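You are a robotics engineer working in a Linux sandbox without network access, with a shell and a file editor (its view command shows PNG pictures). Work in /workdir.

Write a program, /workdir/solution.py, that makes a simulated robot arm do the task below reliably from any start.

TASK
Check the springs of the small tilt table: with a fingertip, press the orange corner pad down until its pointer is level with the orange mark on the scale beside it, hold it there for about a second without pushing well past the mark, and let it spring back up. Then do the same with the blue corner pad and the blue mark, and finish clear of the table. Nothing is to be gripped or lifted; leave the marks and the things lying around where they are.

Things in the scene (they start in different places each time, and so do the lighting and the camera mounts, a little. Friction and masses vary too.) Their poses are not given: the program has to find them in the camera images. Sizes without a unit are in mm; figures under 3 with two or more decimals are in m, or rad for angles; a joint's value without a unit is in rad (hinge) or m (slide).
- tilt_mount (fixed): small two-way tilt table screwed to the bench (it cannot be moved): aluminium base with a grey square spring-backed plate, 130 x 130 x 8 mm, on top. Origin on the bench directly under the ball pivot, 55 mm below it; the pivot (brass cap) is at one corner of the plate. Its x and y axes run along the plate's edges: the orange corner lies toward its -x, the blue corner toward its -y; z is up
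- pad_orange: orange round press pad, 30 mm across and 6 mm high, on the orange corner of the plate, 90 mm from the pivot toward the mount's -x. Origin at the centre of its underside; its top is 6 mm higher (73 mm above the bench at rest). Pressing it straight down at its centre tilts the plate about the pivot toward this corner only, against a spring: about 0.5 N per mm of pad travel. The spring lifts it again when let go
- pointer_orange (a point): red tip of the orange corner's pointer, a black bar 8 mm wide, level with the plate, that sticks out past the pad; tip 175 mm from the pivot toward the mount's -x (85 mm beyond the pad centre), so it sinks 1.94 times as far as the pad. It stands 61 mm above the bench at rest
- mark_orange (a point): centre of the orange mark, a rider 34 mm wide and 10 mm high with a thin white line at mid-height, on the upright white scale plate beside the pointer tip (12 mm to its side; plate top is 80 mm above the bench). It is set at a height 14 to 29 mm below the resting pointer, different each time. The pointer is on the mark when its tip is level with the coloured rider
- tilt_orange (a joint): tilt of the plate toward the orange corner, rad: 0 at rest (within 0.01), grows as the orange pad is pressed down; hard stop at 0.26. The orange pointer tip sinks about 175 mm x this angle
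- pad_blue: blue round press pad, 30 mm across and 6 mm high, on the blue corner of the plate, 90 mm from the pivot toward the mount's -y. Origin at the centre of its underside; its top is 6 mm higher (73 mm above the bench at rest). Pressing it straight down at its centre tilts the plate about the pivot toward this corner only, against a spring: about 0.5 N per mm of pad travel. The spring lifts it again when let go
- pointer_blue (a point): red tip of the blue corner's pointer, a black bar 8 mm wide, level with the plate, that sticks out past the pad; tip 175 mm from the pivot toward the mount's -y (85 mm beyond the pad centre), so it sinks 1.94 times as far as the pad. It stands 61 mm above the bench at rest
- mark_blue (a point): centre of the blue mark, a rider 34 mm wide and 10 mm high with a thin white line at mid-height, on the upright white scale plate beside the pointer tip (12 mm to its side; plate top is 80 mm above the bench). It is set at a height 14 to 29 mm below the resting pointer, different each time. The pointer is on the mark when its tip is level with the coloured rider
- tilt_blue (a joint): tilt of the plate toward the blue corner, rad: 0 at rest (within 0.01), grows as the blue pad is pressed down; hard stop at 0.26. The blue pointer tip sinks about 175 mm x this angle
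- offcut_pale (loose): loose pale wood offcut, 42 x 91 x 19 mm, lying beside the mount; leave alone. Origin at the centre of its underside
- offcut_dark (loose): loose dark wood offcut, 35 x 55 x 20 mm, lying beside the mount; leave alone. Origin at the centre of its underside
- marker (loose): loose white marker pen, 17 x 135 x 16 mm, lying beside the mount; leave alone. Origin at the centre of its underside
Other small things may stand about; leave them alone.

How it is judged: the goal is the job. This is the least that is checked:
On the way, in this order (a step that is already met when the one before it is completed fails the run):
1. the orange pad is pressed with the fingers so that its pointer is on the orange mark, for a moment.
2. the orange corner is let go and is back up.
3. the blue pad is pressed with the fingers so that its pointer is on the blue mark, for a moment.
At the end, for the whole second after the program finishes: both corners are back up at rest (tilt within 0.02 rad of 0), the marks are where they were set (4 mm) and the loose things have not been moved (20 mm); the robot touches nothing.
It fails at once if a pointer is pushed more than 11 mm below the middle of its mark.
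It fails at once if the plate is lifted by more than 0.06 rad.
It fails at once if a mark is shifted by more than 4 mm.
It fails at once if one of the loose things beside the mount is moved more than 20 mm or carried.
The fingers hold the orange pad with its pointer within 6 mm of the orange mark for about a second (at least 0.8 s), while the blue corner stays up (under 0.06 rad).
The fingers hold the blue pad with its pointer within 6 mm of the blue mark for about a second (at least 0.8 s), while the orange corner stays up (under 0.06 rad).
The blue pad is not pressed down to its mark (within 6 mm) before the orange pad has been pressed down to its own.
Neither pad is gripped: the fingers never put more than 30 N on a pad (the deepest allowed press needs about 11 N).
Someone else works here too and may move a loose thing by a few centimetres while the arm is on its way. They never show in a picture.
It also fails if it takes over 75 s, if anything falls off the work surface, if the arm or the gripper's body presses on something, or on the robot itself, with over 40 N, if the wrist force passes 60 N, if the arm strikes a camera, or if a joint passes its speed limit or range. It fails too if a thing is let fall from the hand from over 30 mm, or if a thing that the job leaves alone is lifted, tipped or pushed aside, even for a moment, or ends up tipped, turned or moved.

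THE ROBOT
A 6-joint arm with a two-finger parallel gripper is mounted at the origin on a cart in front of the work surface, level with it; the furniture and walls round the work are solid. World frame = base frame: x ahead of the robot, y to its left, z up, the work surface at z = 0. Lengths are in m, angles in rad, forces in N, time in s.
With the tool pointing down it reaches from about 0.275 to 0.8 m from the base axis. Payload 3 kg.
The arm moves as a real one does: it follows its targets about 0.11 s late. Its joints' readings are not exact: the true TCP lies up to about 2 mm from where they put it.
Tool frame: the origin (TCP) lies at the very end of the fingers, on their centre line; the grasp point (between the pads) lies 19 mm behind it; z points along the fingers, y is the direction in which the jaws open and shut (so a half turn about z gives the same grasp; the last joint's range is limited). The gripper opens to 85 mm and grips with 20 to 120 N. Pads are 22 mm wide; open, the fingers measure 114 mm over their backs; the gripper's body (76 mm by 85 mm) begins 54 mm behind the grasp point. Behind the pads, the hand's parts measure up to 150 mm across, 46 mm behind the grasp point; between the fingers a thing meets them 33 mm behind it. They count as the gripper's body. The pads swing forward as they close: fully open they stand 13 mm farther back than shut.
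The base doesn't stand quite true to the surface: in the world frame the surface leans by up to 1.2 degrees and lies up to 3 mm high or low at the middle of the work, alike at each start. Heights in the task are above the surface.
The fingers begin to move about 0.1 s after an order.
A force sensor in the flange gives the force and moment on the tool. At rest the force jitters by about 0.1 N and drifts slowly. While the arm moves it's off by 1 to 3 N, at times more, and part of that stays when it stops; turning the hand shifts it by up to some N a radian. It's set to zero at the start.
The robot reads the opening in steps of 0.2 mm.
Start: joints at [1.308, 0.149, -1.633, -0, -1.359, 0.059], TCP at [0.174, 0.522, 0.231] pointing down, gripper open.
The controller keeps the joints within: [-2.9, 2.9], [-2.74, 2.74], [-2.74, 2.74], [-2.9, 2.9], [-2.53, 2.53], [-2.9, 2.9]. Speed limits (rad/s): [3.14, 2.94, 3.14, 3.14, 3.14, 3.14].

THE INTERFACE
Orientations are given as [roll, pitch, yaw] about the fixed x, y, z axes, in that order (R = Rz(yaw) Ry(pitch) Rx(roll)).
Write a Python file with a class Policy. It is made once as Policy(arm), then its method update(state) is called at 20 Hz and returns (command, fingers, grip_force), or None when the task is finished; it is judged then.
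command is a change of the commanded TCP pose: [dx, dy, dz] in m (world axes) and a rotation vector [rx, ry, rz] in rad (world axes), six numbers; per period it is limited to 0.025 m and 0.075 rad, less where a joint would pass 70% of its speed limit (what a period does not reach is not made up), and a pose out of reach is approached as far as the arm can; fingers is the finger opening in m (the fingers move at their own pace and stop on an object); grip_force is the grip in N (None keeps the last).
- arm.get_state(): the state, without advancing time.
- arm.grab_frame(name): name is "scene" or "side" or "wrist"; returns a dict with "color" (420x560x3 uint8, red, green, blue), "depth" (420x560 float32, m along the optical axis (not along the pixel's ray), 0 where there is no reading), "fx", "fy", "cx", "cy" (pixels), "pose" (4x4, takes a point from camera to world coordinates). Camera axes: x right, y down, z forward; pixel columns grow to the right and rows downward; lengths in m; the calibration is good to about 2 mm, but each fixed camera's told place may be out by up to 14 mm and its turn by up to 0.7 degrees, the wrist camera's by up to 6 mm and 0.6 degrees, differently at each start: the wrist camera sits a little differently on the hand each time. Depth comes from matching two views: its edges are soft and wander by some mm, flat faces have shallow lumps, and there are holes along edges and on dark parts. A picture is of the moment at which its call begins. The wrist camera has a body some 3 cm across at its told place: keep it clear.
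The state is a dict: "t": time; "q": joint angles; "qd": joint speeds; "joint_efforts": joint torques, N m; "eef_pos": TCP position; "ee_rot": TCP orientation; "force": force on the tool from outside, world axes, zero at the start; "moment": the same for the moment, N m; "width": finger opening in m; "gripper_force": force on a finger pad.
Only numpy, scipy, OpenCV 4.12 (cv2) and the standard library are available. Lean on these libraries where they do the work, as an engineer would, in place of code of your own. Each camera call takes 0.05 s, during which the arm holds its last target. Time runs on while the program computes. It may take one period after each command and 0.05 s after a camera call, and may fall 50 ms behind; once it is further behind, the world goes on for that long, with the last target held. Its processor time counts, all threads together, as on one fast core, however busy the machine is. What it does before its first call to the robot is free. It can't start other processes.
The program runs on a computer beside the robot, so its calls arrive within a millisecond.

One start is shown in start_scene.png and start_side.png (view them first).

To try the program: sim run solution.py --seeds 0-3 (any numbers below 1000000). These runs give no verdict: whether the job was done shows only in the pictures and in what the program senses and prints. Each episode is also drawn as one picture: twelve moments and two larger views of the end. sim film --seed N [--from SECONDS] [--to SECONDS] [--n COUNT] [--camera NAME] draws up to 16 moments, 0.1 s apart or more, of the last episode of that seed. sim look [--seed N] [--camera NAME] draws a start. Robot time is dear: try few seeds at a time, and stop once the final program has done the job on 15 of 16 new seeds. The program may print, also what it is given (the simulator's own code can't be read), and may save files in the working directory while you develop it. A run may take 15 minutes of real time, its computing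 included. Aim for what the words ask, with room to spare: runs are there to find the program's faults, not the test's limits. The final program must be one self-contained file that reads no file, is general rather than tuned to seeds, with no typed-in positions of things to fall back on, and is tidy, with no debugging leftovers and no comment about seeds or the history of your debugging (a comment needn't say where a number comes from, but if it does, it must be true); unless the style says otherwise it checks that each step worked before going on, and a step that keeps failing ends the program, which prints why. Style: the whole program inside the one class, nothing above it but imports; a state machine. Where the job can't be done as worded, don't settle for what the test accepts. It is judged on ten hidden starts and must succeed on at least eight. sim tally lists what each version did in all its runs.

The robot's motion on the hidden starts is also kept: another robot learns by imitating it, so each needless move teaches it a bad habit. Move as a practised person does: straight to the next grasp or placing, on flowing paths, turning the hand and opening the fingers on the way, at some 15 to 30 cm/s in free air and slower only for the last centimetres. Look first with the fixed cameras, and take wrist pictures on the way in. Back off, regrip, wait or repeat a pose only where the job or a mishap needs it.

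View /workdir/start_scene.png

View /workdir/start_side.png

```bash
cd /workdir; ls -la; sim --help; sim run --help; sim look --help; python3 -c "import matplotlib; print(matplotlib.__version__)"; nproc
```

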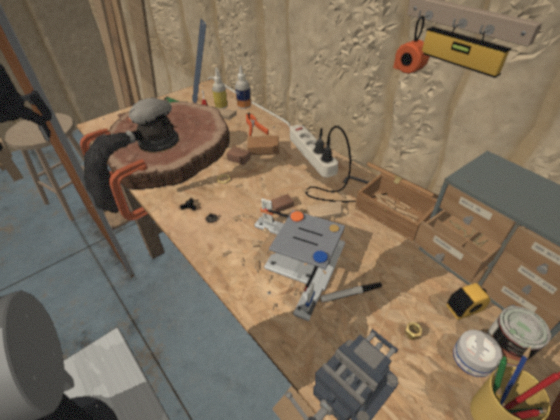

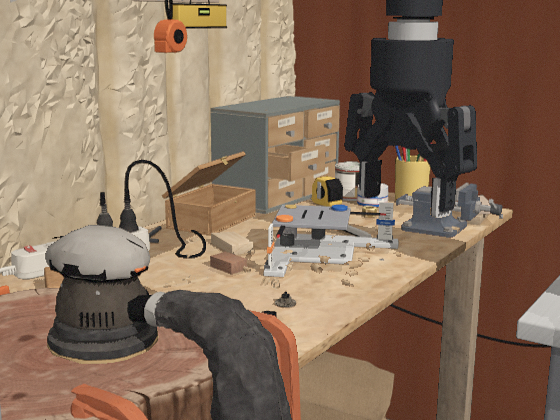

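```text
total 780
drwxr-xr-x  3 agent agent   4096 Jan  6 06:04 .
drwxr-xr-x 23 root  root    4096 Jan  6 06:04 ..
drwxr-xr-x  2 agent agent   4096 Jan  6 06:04 pics
-rw-r--r--  1 agent agent 378620 Jan  1  1970 start_scene.png
-rw-r--r--  1 agent agent 403803 Jan  1  1970 start_side.png
usage: sim [-h] {run,look,film,tally} ...

positional arguments:
  {run,look,film,tally}

options:
  -h, --help            show this help message and exit
usage: sim run [-h] [--seeds SEEDS] [--film] program

positional arguments:
  program

options:
  -h, --help     show this help message and exit
  --seeds SEEDS
  --film
usage: sim look [-h] [--seed SEED] [--camera CAMERA]

options:
  -h, --help       show this help message and exit
  --seed SEED
  --camera CAMERA
4
Traceback (most recent call last):
  File "<string>", line 1, in <module>
    import matplotlib; print(matplotlib.__version__)
    ^^^^^^^^^^^^^^^^^
ModuleNotFoundError: No module named 'matplotlib'
```

```bash
cd /workdir; mkdir -p d; cat > cap.py <<'E'
import numpy as np, pickle, time
class Policy:
    def __init__(s, arm):
        s.arm=arm
    def update(s, st):
        fr={n:s.arm.grab_frame(n) for n in ("scene","side","wrist")}
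        fr['st']=st
        import os
        k=len(os.listdir('/workdir/d'))
        pickle.dump(fr,open(f'/workdir/d/s{k}.pkl','wb'))
        np.set_printoptions(precision=4,suppress=True)
        print(k,st)
        for n in ("scene","side","wrist"): print(n,fr[n]['fx'],fr[n]['cx'],fr[n]['cy'],'\n',fr[n]['pose'])
        return None
E
sim run cap.py --seeds 0-5; ls pics d
```

```text
seed 0: ran (1.45 s)
  peaks (forces smoothed over 0.04 s; joint_speed as a share of its limit): {'wrist_N': 0.02, 'joint_speed': 0.0}
  printed:
    2 {'t': 0.0, 'q': array([ 1.3079,  0.1496, -1.6335,  0.0001, -1.3595,  0.0589]), 'qd': array([ 0.001 , -0.0006, -0.0021, -0.0009, -0.0022, -0.    ]), 'joint_efforts': array([  0.4311, -34.8877,  20.1066,  -0.6698,  -0.0168,   0.0032]), 'eef_pos': array([0.1739, 0.5215, 0.2308]), 'ee_rot': array([-3.1416,  0.0011,  1.249 ]), 'force': array([0., 0., 0.]), 'moment': array([-0.0001, -0.0008,  0.0005]), 'gripper_force': 0.0, 'width': 0.08537399999999999}
    scene 359.0958975591013 279.44838335649723 204.7805589545834 
     [[ 0.7687 -0.4337  0.4701  0.1624]
     [-0.6393 -0.4978  0.5861 -0.3518]
     [-0.0202 -0.7511 -0.6599  0.6233]
     [ 0.      0.      0.      1.    ]]
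    side 784.3830945030456 267.5771436001293 216.25013709648238 
     [[-0.841  -0.1118  0.5294 -0.1425]
     [-0.5403  0.2243 -0.811   1.2266]
     [-0.0281 -0.9681 -0.2491  0.387 ]
     [ 0.      0.      0.      1.    ]]
    wrist 297.5815026874299 283.8007686756052 211.226514163047 
     [[ 0.9489 -0.3022 -0.0909  0.1777]
     [-0.3156 -0.9097 -0.27    0.5977]
     [-0.0011  0.2849 -0.9586  0.3732]
     [ 0.      0.      0.      1.    ]]
seed 1: ran (1.45 s)
  peaks (forces smoothed over 0.04 s; joint_speed as a share of its limit): {'wrist_N': 0.02, 'joint_speed': 0.0}
  printed:
    3 {'t': 0.0, 'q': array([ 1.3079,  0.1496, -1.6335,  0.0001, -1.3595,  0.0589]), 'qd': array([-0.0005,  0.0004, -0.0018, -0.0001,  0.0019,  0.0018]), 'joint_efforts': array([  0.4328, -34.8982,  20.1105,  -0.6686,  -0.0079,   0.0075]), 'eef_pos': array([0.1739, 0.5215, 0.2307]), 'ee_rot': array([-3.1416,  0.0011,  1.249 ]), 'force': array([0., 0., 0.]), 'moment': array([0.0088, 0.0059, 0.0033]), 'gripper_force': 0.0, 'width': 0.08537399999999999}
    scene 359.0958975591013 279.44838335649723 204.7805589545834 
     [[ 0.7718 -0.4106  0.4855  0.1821]
     [-0.6358 -0.5069  0.5821 -0.3311]
     [ 0.0071 -0.7579 -0.6523  0.6187]
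     [ 0.      0.      0.      1.    ]]
    side 784.3830945030456 267.5771436001293 216.25013709648238 
     [[-0.8521 -0.1228  0.5088 -0.1251]
     [-0.523   0.2376 -0.8185  1.2306]
     [-0.0204 -0.9636 -0.2667  0.4114]
     [ 0.      0.      0.      1.    ]]
    wrist 297.5815026874299 283.8007686756052 211.226514163047 
     [[ 0.9489 -0.3022 -0.0909  0.1777]
     [-0.3156 -0.9097 -0.27    0.5977]
     [-0.0011  0.2849 -0.9586  0.3732]
     [ 0.      0.      0.      1.    ]]
seed 2: ran (1.45 s)
  peaks (forces smoothed over 0.04 s; joint_speed as a share of its limit): {'wrist_N': 0.02, 'joint_speed': 0.0}
  printed:
    0 {'t': 0.0, 'q': array([ 1.3079,  0.1496, -1.6335,  0.0001, -1.3595,  0.0589]), 'qd': array([-0.0008, -0.0009,  0.0014,  0.0007,  0.0009, -0.0016]), 'joint_efforts': array([  0.4311, -34.9052,  20.1062,  -0.6699,  -0.016 ,  -0.0057]), 'eef_pos': array([0.1739, 0.5215, 0.2307]), 'ee_rot': array([-3.1416,  0.0011,  1.249 ]), 'force': array([0., 0., 0.]), 'moment': array([-0.0001,  0.0013,  0.001 ]), 'gripper_force': 0.0, 'width': 0.08537399999999999}
    scene 359.0958975591013 279.44838335649723 204.7805589545834 
     [[ 0.7765 -0.4112  0.4774  0.1551]
     [-0.6301 -0.5186  0.578  -0.3457]
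     [ 0.0099 -0.7496 -0.6618  0.6239]
     [ 0.      0.      0.      1.    ]]
    side 784.3830945030456 267.5771436001293 216.25013709648238 
     [[-0.8359 -0.1008  0.5395 -0.1177]
     [-0.5469  0.236  -0.8033  1.2305]
     [-0.0464 -0.9665 -0.2523  0.4081]
     [ 0.      0.      0.      1.    ]]
    wrist 297.5815026874299 283.8007686756052 211.226514163047 
     [[ 0.9489 -0.3022 -0.0909  0.1777]
     [-0.3156 -0.9097 -0.27    0.5977]
     [-0.0011  0.2849 -0.9586  0.3732]
     [ 0.      0.      0.      1.    ]]
seed 3: ran (1.45 s)
  peaks (forces smoothed over 0.04 s; joint_speed as a share of its limit): {'wrist_N': 0.02, 'joint_speed': 0.0}
  printed:
    1 {'t': 0.0, 'q': array([ 1.3079,  0.1496, -1.6335,  0.0001, -1.3595,  0.0589]), 'qd': array([-0.0011,  0.0011,  0.0003,  0.0012, -0.0008, -0.0011]), 'joint_efforts': array([  0.4244, -34.9171,  20.1044,  -0.661 ,  -0.0123,  -0.0011]), 'eef_pos': array([0.1739, 0.5215, 0.2307]), 'ee_rot': array([-3.1416,  0.0011,  1.249 ]), 'force': array([0., 0., 0.]), 'moment': array([-0.0069,  0.0011,  0.0053]), 'gripper_force': 0.0, 'width': 0.08537399999999999}
    scene 359.0958975591013 279.44838335649723 204.7805589545834 
     [[ 0.8025 -0.3703  0.4678  0.1672]
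     [-0.5956 -0.5432  0.5918 -0.3322]
     [ 0.0349 -0.7535 -0.6565  0.629 ]
     [ 0.      0.      0.      1.    ]]
    side 784.3830945030456 267.5771436001293 216.25013709648238 
     [[-0.8266 -0.1538  0.5414 -0.1433]
     [-0.5626  0.2003 -0.8021  1.2317]
     [ 0.0149 -0.9676 -0.2521  0.4057]
     [ 0.      0.      0.      1.    ]]
    wrist 297.5815026874299 283.8007686756052 211.226514163047 
     [[ 0.9489 -0.3022 -0.0909  0.1777]
     [-0.3156 -0.9097 -0.27    0.5977]
     [-0.0011  0.2849 -0.9586  0.3732]
     [ 0.      0.      0.      1.    ]]
seed 4: ran (1.45 s)
  peaks (forces smoothed over 0.04 s; joint_speed as a share of its limit): {'wrist_N': 0.02, 'joint_speed': 0.0}
  printed:
    4 {'t': 0.0, 'q': array([ 1.3079,  0.1496, -1.6335,  0.0001, -1.3595,  0.0589]), 'qd': array([-0.0003,  0.0006, -0.0006, -0.001 , -0.0014,  0.0005]), 'joint_efforts': array([  0.4297, -34.9114,  20.1044,  -0.6667,  -0.0232,  -0.0044]), 'eef_pos': array([0.1739, 0.5215, 0.2307]), 'ee_rot': array([-3.1416,  0.0011,  1.249 ]), 'force': array([0., 0., 0.]), 'moment': array([ 0.0012, -0.0023,  0.0108]), 'gripper_force': 0.0, 'width': 0.08537399999999999}
    scene 359.0958975591013 279.44838335649723 204.7805589545834 
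     [[ 0.7713 -0.4302  0.469   0.1725]
     [-0.6364 -0.5343  0.5564 -0.3239]
     [ 0.0112 -0.7276 -0.6859  0.6474]
     [ 0.      0.      0.      1.    ]]
    side 784.3830945030456 267.5771436001293 216.25013709648238 
     [[-0.8326 -0.1495  0.5333 -0.1364]
     [-0.5537  0.2059 -0.8068  1.2292]
     [ 0.0108 -0.9671 -0.2542  0.412 ]
     [ 0.      0.      0.      1.    ]]
    wrist 297.5815026874299 283.8007686756052 211.226514163047 
     [[ 0.9489 -0.3022 -0.0909  0.1777]
     [-0.3156 -0.9097 -0.27    0.5977]
     [-0.0011  0.2849 -0.9586  0.3732]
     [ 0.      0.      0.      1.    ]]
seed 5: ran (1.45 s)
  peaks (forces smoothed over 0.04 s; joint_speed as a share of its limit): {'wrist_N': 0.02, 'joint_speed': 0.0}
  printed:
    5 {'t': 0.0, 'q': array([ 1.3079,  0.1496, -1.6335,  0.0001, -1.3595,  0.0589]), 'qd': array([ 0.0005,  0.0023, -0.001 , -0.002 ,  0.0002, -0.0001]), 'joint_efforts': array([  0.4305, -34.9261,  20.0964,  -0.6631,  -0.0253,   0.0037]), 'eef_pos': array([0.1739, 0.5215, 0.2307]), 'ee_rot': array([-3.1416,  0.0011,  1.249 ]), 'force': array([0., 0., 0.]), 'moment': array([-0.0103, -0.0036, -0.0009]), 'gripper_force': 0.0, 'width': 0.08537399999999999}
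    scene 359.0958975591013 279.44838335649723 204.7805589545834 
     [[ 0.7572 -0.419   0.5012  0.1731]
     [-0.6532 -0.4859  0.5807 -0.3191]
     [ 0.0002 -0.7671 -0.6416  0.6215]
     [ 0.      0.      0.      1.    ]]
    side 784.3830945030456 267.5771436001293 216.25013709648238 
     [[-0.8427 -0.1074  0.5275 -0.1184]
     [-0.5368  0.2422 -0.8082  1.2197]
     [-0.041  -0.9643 -0.2618  0.4018]
     [ 0.      0.      0.      1.    ]]
    wrist 297.5815026874299 283.8007686756052 211.226514163047 
     [[ 0.9489 -0.3022 -0.0909  0.1777]
     [-0.3156 -0.9097 -0.27    0.5977]
     [-0.0011  0.2849 -0.9586  0.3732]
     [ 0.      0.      0.      1.    ]]
6 run
d:
s0.pkl
s1.pkl
s2.pkl
s3.pkl
s4.pkl
s5.pkl

pics:
```

```bash
cd /workdir; ls -R pics; cat > v.py <<'E'
import pickle,cv2,numpy as np
rows=[]
for k in range(6):
    f=pickle.load(open(f'd/s{k}.pkl','rb'))
    a=f['scene']['color'][170:350,220:400]; b=f['side']['color'][160:340,220:460]
    rows.append(np.hstack([cv2.resize(x,None,fx=2.4,fy=2.4,interpolation=cv2.INTER_CUBIC) for x in (a,b)]))
cv2.imwrite('o.png',np.hstack([np.vstack(rows[:3]),np.vstack(rows[3:])])[:,:,::-1])
f=pickle.load(open('d/s2.pkl','rb'))
cv2.imwrite('o2.png',np.vstack([np.hstack([f[n]['color'][:,:,::-1],cv2.applyColorMap(np.clip(f[n]['depth']*130,0,255).astype('u1'),cv2.COLORMAP_TURBO)]) for n in ('scene','side','wrist')]))
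E
python3 v.py
```

View /workdir/o.png

View /workdir/o2.png

```text
pics:
```

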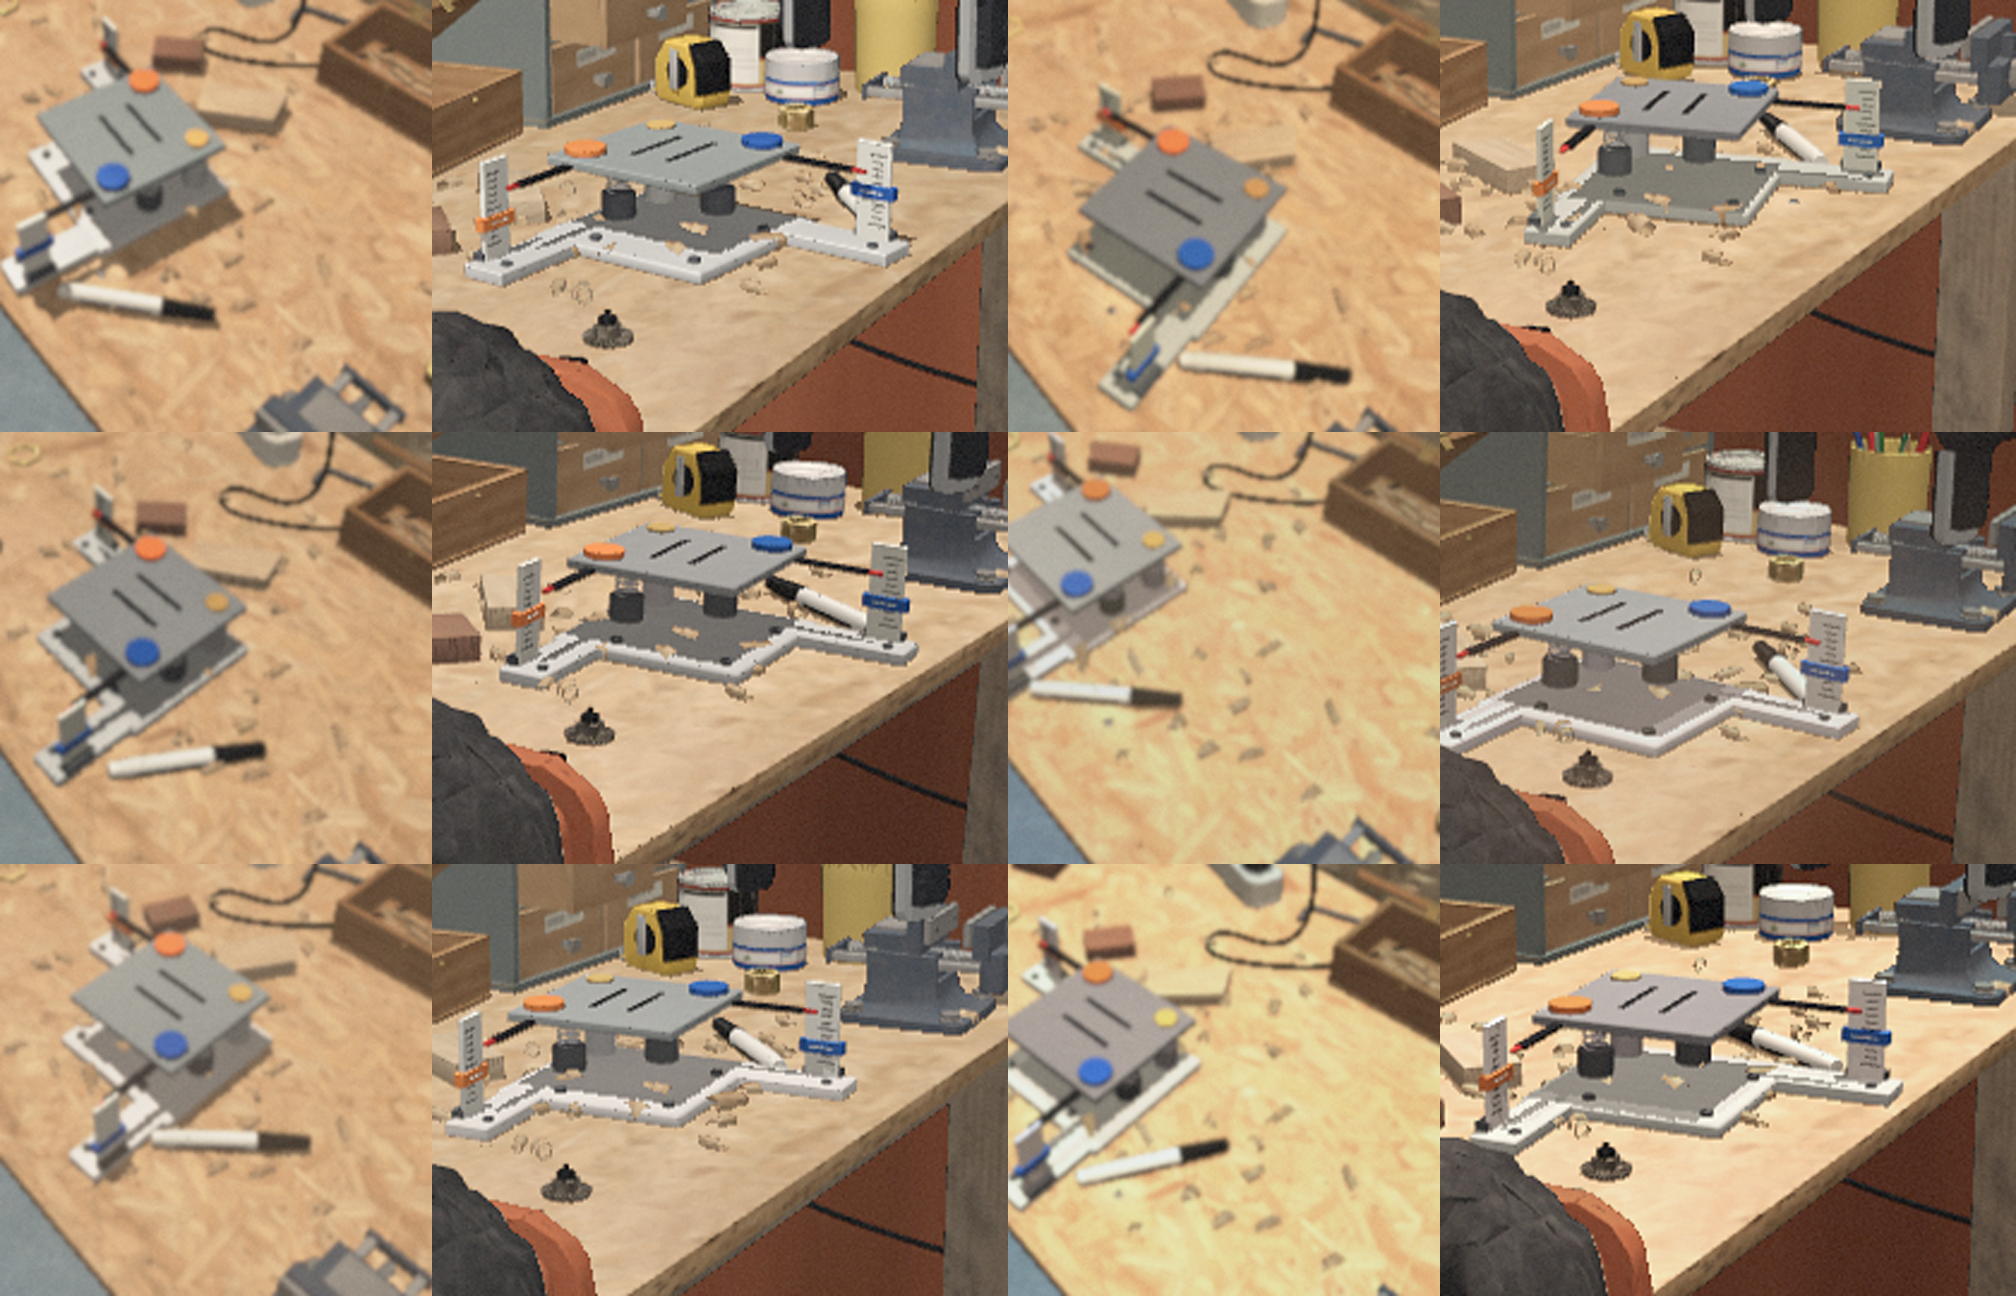

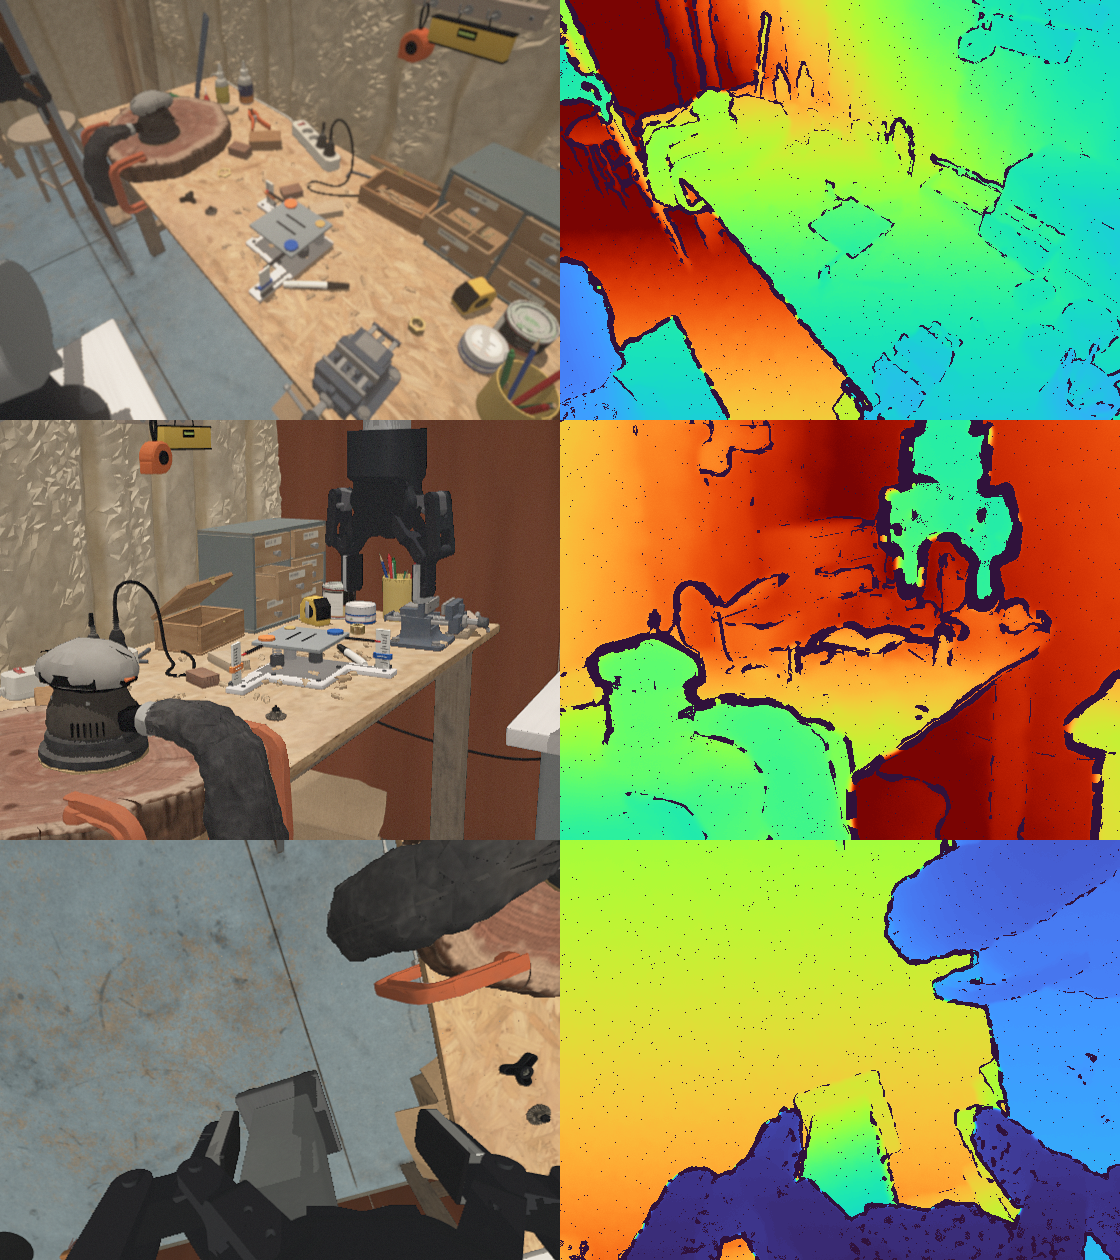

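```bash
cd /workdir; cat > v2.py <<'E'
import pickle,cv2,numpy as np
np.set_printoptions(precision=4,suppress=True,linewidth=200)
def cloud(f):
    v,u=np.mgrid[:420,:560]; d=f['depth']
    p=np.dstack([(u-f['cx'])/f['fx']*d,(v-f['cy'])/f['fy']*d,d])
    return p@f['pose'][:3,:3].T+f['pose'][:3,3]
rows=[]
for k in range(6):
    F=pickle.load(open(f'd/s{k}.pkl','rb'))
    for n in('scene','side'):
        f=F[n];P=cloud(f);h=cv2.cvtColor(f['color'],cv2.COLOR_RGB2HSV)
        ok=(f['depth']>0)&(P[...,2]>.045)&(P[...,2]<.11)&(np.hypot(P[...,0]-.55,P[...,1])<.3)
        for c,m in(('o',(h[...,0]>4)&(h[...,0]<17)&(h[...,1]>140)&(h[...,2]>140)),('b',(h[...,0]>100)&(h[...,0]<120)&(h[...,1]>130))):
            N,L,S,C=cv2.connectedComponentsWithStats((m&ok).astype('u1'))
            for i in range(1,N):
                if S[i,4]>20: print(k,n,c,S[i],np.median(P[L==i],0),np.median(h[L==i],0))
    b=F['side']['color'][195:285,215:415]
    rows.append(cv2.resize(b,None,fx=5,fy=5,interpolation=cv2.INTER_NEAREST))
cv2.imwrite('o.png',np.hstack([np.vstack(rows[:3]),np.vstack(rows[3:])])[:,:,::-1])
E
python3 v2.py
```

View /workdir/o.png

```text
0 scene o [274 199  12   9  80] [0.5588 0.1441 0.0678] [ 12. 165. 240.]
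0 scene b [261 239  12  10  95] [0.46   0.0634 0.0654] [110. 151. 188.]
0 side o [275 219  17   6  76] [0.5834 0.1403 0.0589] [ 12. 160. 238.]
0 side b [350 217  13   5  46] [0.4788 0.0678 0.0565] [109. 171. 179.]
1 scene o [277 213  12  10  86] [0.5499 0.1377 0.0616] [ 10. 169. 238.]
1 scene b [273 257  13  10 104] [0.4655 0.0395 0.0613] [109. 168. 160.]
1 side o [286 207  14   6  61] [0.5472 0.129  0.0789] [ 12. 163. 233.]
1 side o [254 235   6   6  28] [0.5588 0.2239 0.0494] [ 11. 176. 150.]
1 side b [355 204  15   6  58] [0.4647 0.0325 0.0778] [108.  172.  143.5]
2 scene o [285 200  11   8  72] [0.5714 0.1183 0.0791] [ 11. 159. 240.]
2 scene b [285 241  12   8  74] [0.4883 0.0214 0.0793] [111.  136.  176.5]
3 scene o [283 224  12  10  85] [0.556  0.0872 0.0667] [ 11. 169. 239.]
3 scene o [320 246   7   5  27] [ 0.5747 -0.0032  0.0683] [ 16. 143. 214.]
3 scene b [291 270  14  12 125] [ 0.4881 -0.0214  0.0666] [108. 165. 175.]
3 side o [283 202  12   7  53] [0.5479 0.0787 0.0619] [ 12. 163. 237.]
3 side b [341 196  12   4  31] [ 0.4826 -0.0224  0.0605] [108. 166. 134.]
4 scene o [252 190  10   8  61] [0.5466 0.2073 0.0729] [ 13. 160. 218.]
4 scene b [243 229  11   9  72] [0.4573 0.1165 0.0733] [110. 141. 185.]
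4 side o [251 233  16   7  80] [0.5605 0.2016 0.0512] [ 13. 158. 216.]
5 scene o [252 211  11   8  76] [0.5416 0.1886 0.0684] [ 14.  164.  228.5]
5 scene b [250 252  13  10 101] [0.4602 0.088  0.0694] [109. 170. 205.]
5 side o [270 217  13   5  30] [0.5494 0.1679 0.0586] [ 13.5 162.  224. ]
5 side b [339 208  16   6  54] [0.4645 0.0801 0.0591] [108.  173.  109.5]
```

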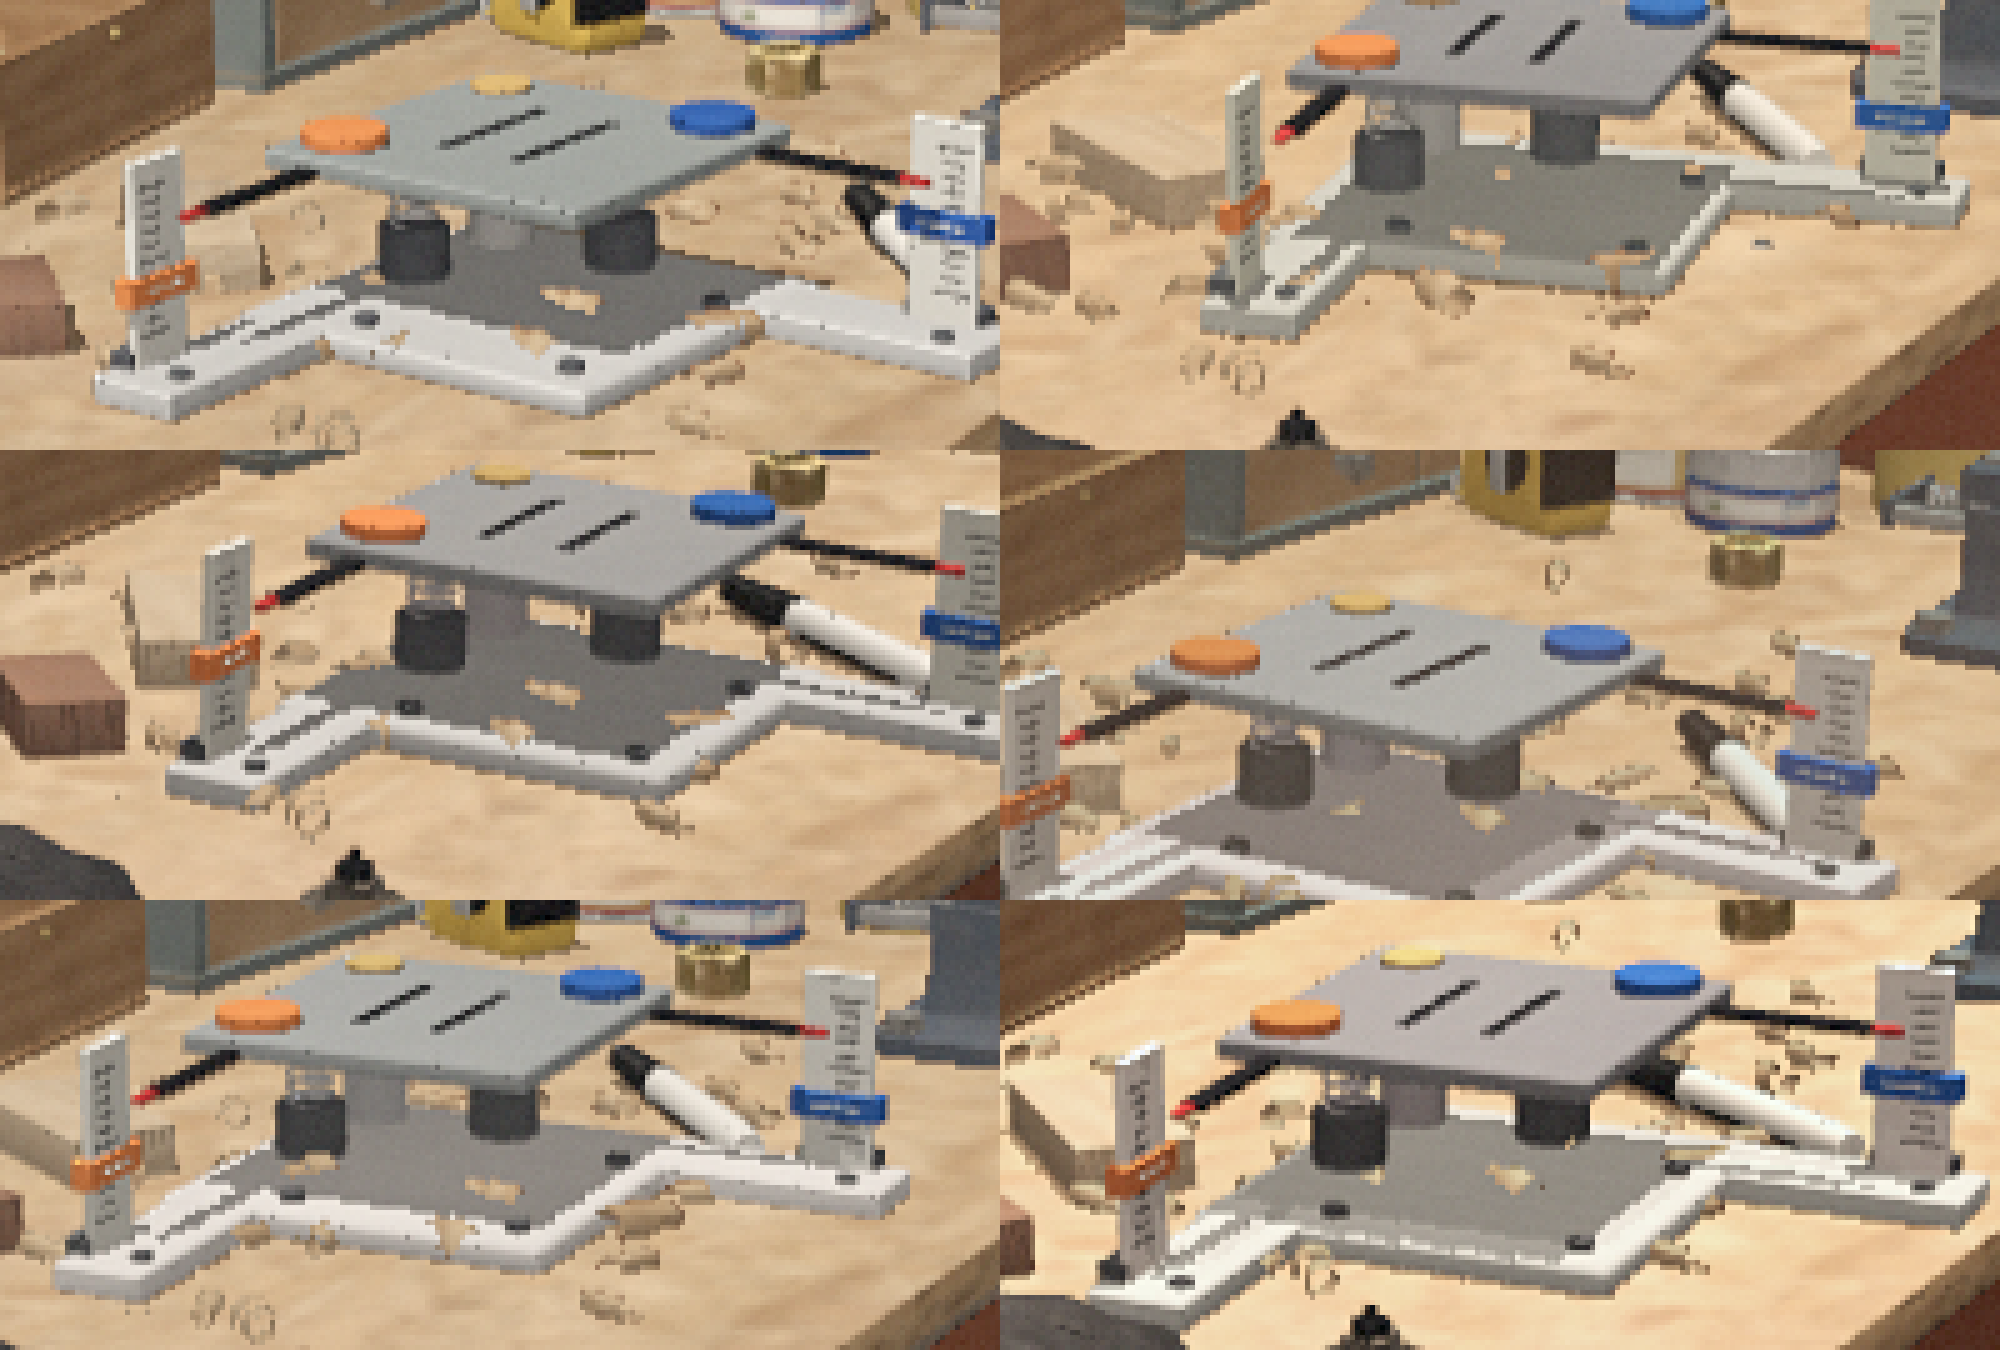

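```bash
cd /workdir; mkdir -p e; cat > ex.py <<'E'
import numpy as np, pickle, cv2, os
from scipy.spatial.transform import Rotation as Ro
def cloud(f):
    v,u=np.mgrid[:420,:560]; d=f['depth']
    p=np.dstack([(u-f['cx'])/f['fx']*d,(v-f['cy'])/f['fy']*d,d])
    return p@f['pose'][:3,:3].T+f['pose'][:3,3]
def pads(f,c0,r):
    P=cloud(f);h=cv2.cvtColor(f['color'],cv2.COLOR_RGB2HSV);out=[]
    for c,m in zip(c0,((h[...,0]>4)&(h[...,0]<17)&(h[...,1]>140)&(h[...,2]>140),(h[...,0]>100)&(h[...,0]<120)&(h[...,1]>130))):
        ok=(f['depth']>0)&(P[...,2]>.055)&(P[...,2]<.1)&(np.hypot(P[...,0]-c[0],P[...,1]-c[1])<r)
        N,L,S,C=cv2.connectedComponentsWithStats((m&ok).astype('u1'))
        out.append(np.mean(P[L==1+np.argmax(S[1:,4])],0) if N>1 else c)
    return out
class Policy:
    def __init__(s, arm):
        s.arm=arm; s.g=s.run(); s.log=[]; s.sts=[]
    def snap(s,tag,names=('wrist','side')):
        d={'tag':tag,'st':s.arm.get_state()}
        for n in names: d[n]=s.arm.grab_frame(n)
        s.log.append(d); return d
    def go(s,p,yaw,T,snap=0):
        p0,y0=s.p.copy(),s.y; n=int(T/.05)
        for i in range(1,n+1):
            a=(1-np.cos(np.pi*i/n))/2
            q=p0+a*(p-p0); y=y0+a*(yaw-y0)
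            c=np.r_[q-s.p,0,0,y-s.y]; s.p,s.y=q,y
            if snap and i%snap==0: s.snap('mv',('wrist',))
            yield c,0.,20
        for i in range(6): yield np.zeros(6),0.,20
    def run(s):
        s.p=s.st['eef_pos'].copy(); s.y=s.st['ee_rot'][2]
        d=s.snap('start',('scene','side','wrist'))
        c=pads(d['scene'],[[.55,.1],[.5,.05]],.2); print(c)
        v=c[0]-c[1]; yaw=np.arctan2(v[1],v[0])-np.pi/4+np.pi/2-np.pi/2
        yaw=np.arctan2(v[1],v[0])+np.pi/4-np.pi/2+np.pi/2-np.pi/2+0
        print(yaw)
        yaw=np.arctan2(v[1],v[0])+np.pi/2-np.pi/2-0*1
        # o-b = 0.09*(y_m - x_m): y_m lies 45 deg clockwise of it
        yaw=np.arctan2(v[1],v[0])-np.pi/4
        yield from s.go(c[0]+[0,0,.09],yaw,3,8)
        for k in (0,1):
            d=s.snap('high'); c=pads(d['wrist'],c,.04); print(c)
            yield from s.go(c[k]+[0,0,.04],yaw,.6)
            d=s.snap('mid'); print(pads(d['wrist'],c,.04))
            yield from s.go(c[k]+[0,0,.01],yaw,.6)
            s.snap('low')
            for z in (0,-.003,-.006,-.009):
                yield from s.go(c[k]+[0,0,z],yaw,.3)
                d=s.snap('press'); print(z,d['st']['eef_pos'],d['st']['force'],d['st']['moment'])
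            yield from s.go(c[k]+[0,0,.05],yaw,.6)
            if k==0: yield from s.go(c[1]+[0,0,.06],yaw,1)
        pickle.dump((s.log,s.sts),open('/workdir/e/%d.pkl'%int(c[0][1]*1e3),'wb'))
    def update(s, st):
        np.set_printoptions(precision=4,suppress=True)
        s.st=st; s.sts.append(st)
        return next(s.g,None)
E
sim run ex.py --seeds 0-1; ls e pics
```

```text
seed 0: ran (17.5 s, 0.2 s of it while the program computed)
  peaks (forces smoothed over 0.04 s; joint_speed as a share of its limit): {'wrist_N': 5.71, 'joint_speed': 0.19}
  printed:
    [array([0.5723, 0.1199, 0.0782]), array([0.4883, 0.0218, 0.0792])]
    0.07774725001116067
    [array([0.5723, 0.1199, 0.0782]), array([0.4988, 0.0319, 0.0711])]
    [array([0.5723, 0.1199, 0.0782]), array([0.4887, 0.0187, 0.0739])]
    0 [0.572  0.1201 0.0782] [ 4.4556 -3.7876 -0.0355] [-0.1323 -0.1518 -0.0528]
    -0.003 [0.5722 0.1201 0.0756] [ 3.5135 -2.8654  0.0084] [-0.0989 -0.1228 -0.0449]
    -0.006 [0.5721 0.1201 0.0723] [ 4.6998 -3.967  -0.2234] [-0.1306 -0.162  -0.0537]
    -0.009 [0.5724 0.1202 0.0697] [ 4.8085 -3.2392  0.8767] [-0.0558 -0.2669 -0.0415]
    [array([0.5734, 0.1242, 0.0736]), array([0.4921, 0.0277, 0.0711])]
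    [array([0.5734, 0.1239, 0.0737]), array([0.4925, 0.0276, 0.0711])]
    0 [0.4918 0.0279 0.0713] [ 4.2484 -4.06    0.2611] [-0.1353 -0.1453 -0.0354]
    -0.003 [0.4922 0.0279 0.0687] [ 4.2556 -4.1304  0.0804] [-0.1374 -0.2302 -0.0442]
    -0.006 [0.492  0.0279 0.0655] [ 3.0555 -4.0007  2.2866] [-0.124  -0.0352 -0.0294]
    -0.009 [0.4918 0.0279 0.0625] [ 0.5237 -4.0979  3.8189] [-0.1764  0.5265 -0.0418]
seed 1: ran (17.36 s, 0.06 s of it while the program computed)
  peaks (forces smoothed over 0.04 s; joint_speed as a share of its limit): {'wrist_N': 6.95, 'joint_speed': 0.2}
  printed:
    [array([0.5559, 0.0871, 0.0659]), array([ 0.4881, -0.0212,  0.0665])]
    0.22660605960642655
    [array([0.5503, 0.0932, 0.0717]), array([ 0.4881, -0.0212,  0.0665])]
    [array([0.5517, 0.0934, 0.0719]), array([ 0.4821, -0.0102,  0.0741])]
    0 [0.5501 0.0935 0.0718] [-4.1887  0.0359 -0.2016] [-0.0055  0.0162 -0.0017]
    -0.003 [0.5505 0.0936 0.0693] [-1.9268  0.8187  0.9579] [ 0.0482 -0.1266  0.0083]
    -0.006 [0.5504 0.0936 0.0661] [-3.2521  2.6452  2.6864] [ 0.4958 -0.0834  0.0177]
    -0.009 [0.5504 0.0936 0.0631] [-2.9857  5.2408  4.9632] [ 0.9668 -0.0314  0.0303]
    [array([0.5494, 0.0928, 0.072 ]), array([ 0.4817, -0.0102,  0.0704])]
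    [array([0.5495, 0.0927, 0.072 ]), array([ 0.486 , -0.0108,  0.0704])]
    0 [ 0.4814 -0.01    0.0705] [-2.7336 -0.2841  0.3475] [ 0.0068  0.0104 -0.0104]
    -0.003 [ 0.4818 -0.01    0.0679] [-2.3415  0.085   0.7703] [ 0.0057 -0.1022 -0.0057]
    -0.006 [ 0.4814 -0.01    0.0647] [-3.971   0.003   2.9733] [-0.0642  0.218  -0.011 ]
    -0.009 [ 0.4812 -0.01    0.0617] [-8.592  -0.1865  4.7117] [-0.1998  0.9223 -0.0028]
seed 0 drawn, picture: /workdir/pics/film_8_0.png
seed 1 drawn, picture: /workdir/pics/film_8_1.png
2 run
e:
124.pkl
92.pkl

pics:
film_8_0.png
film_8_1.png
```

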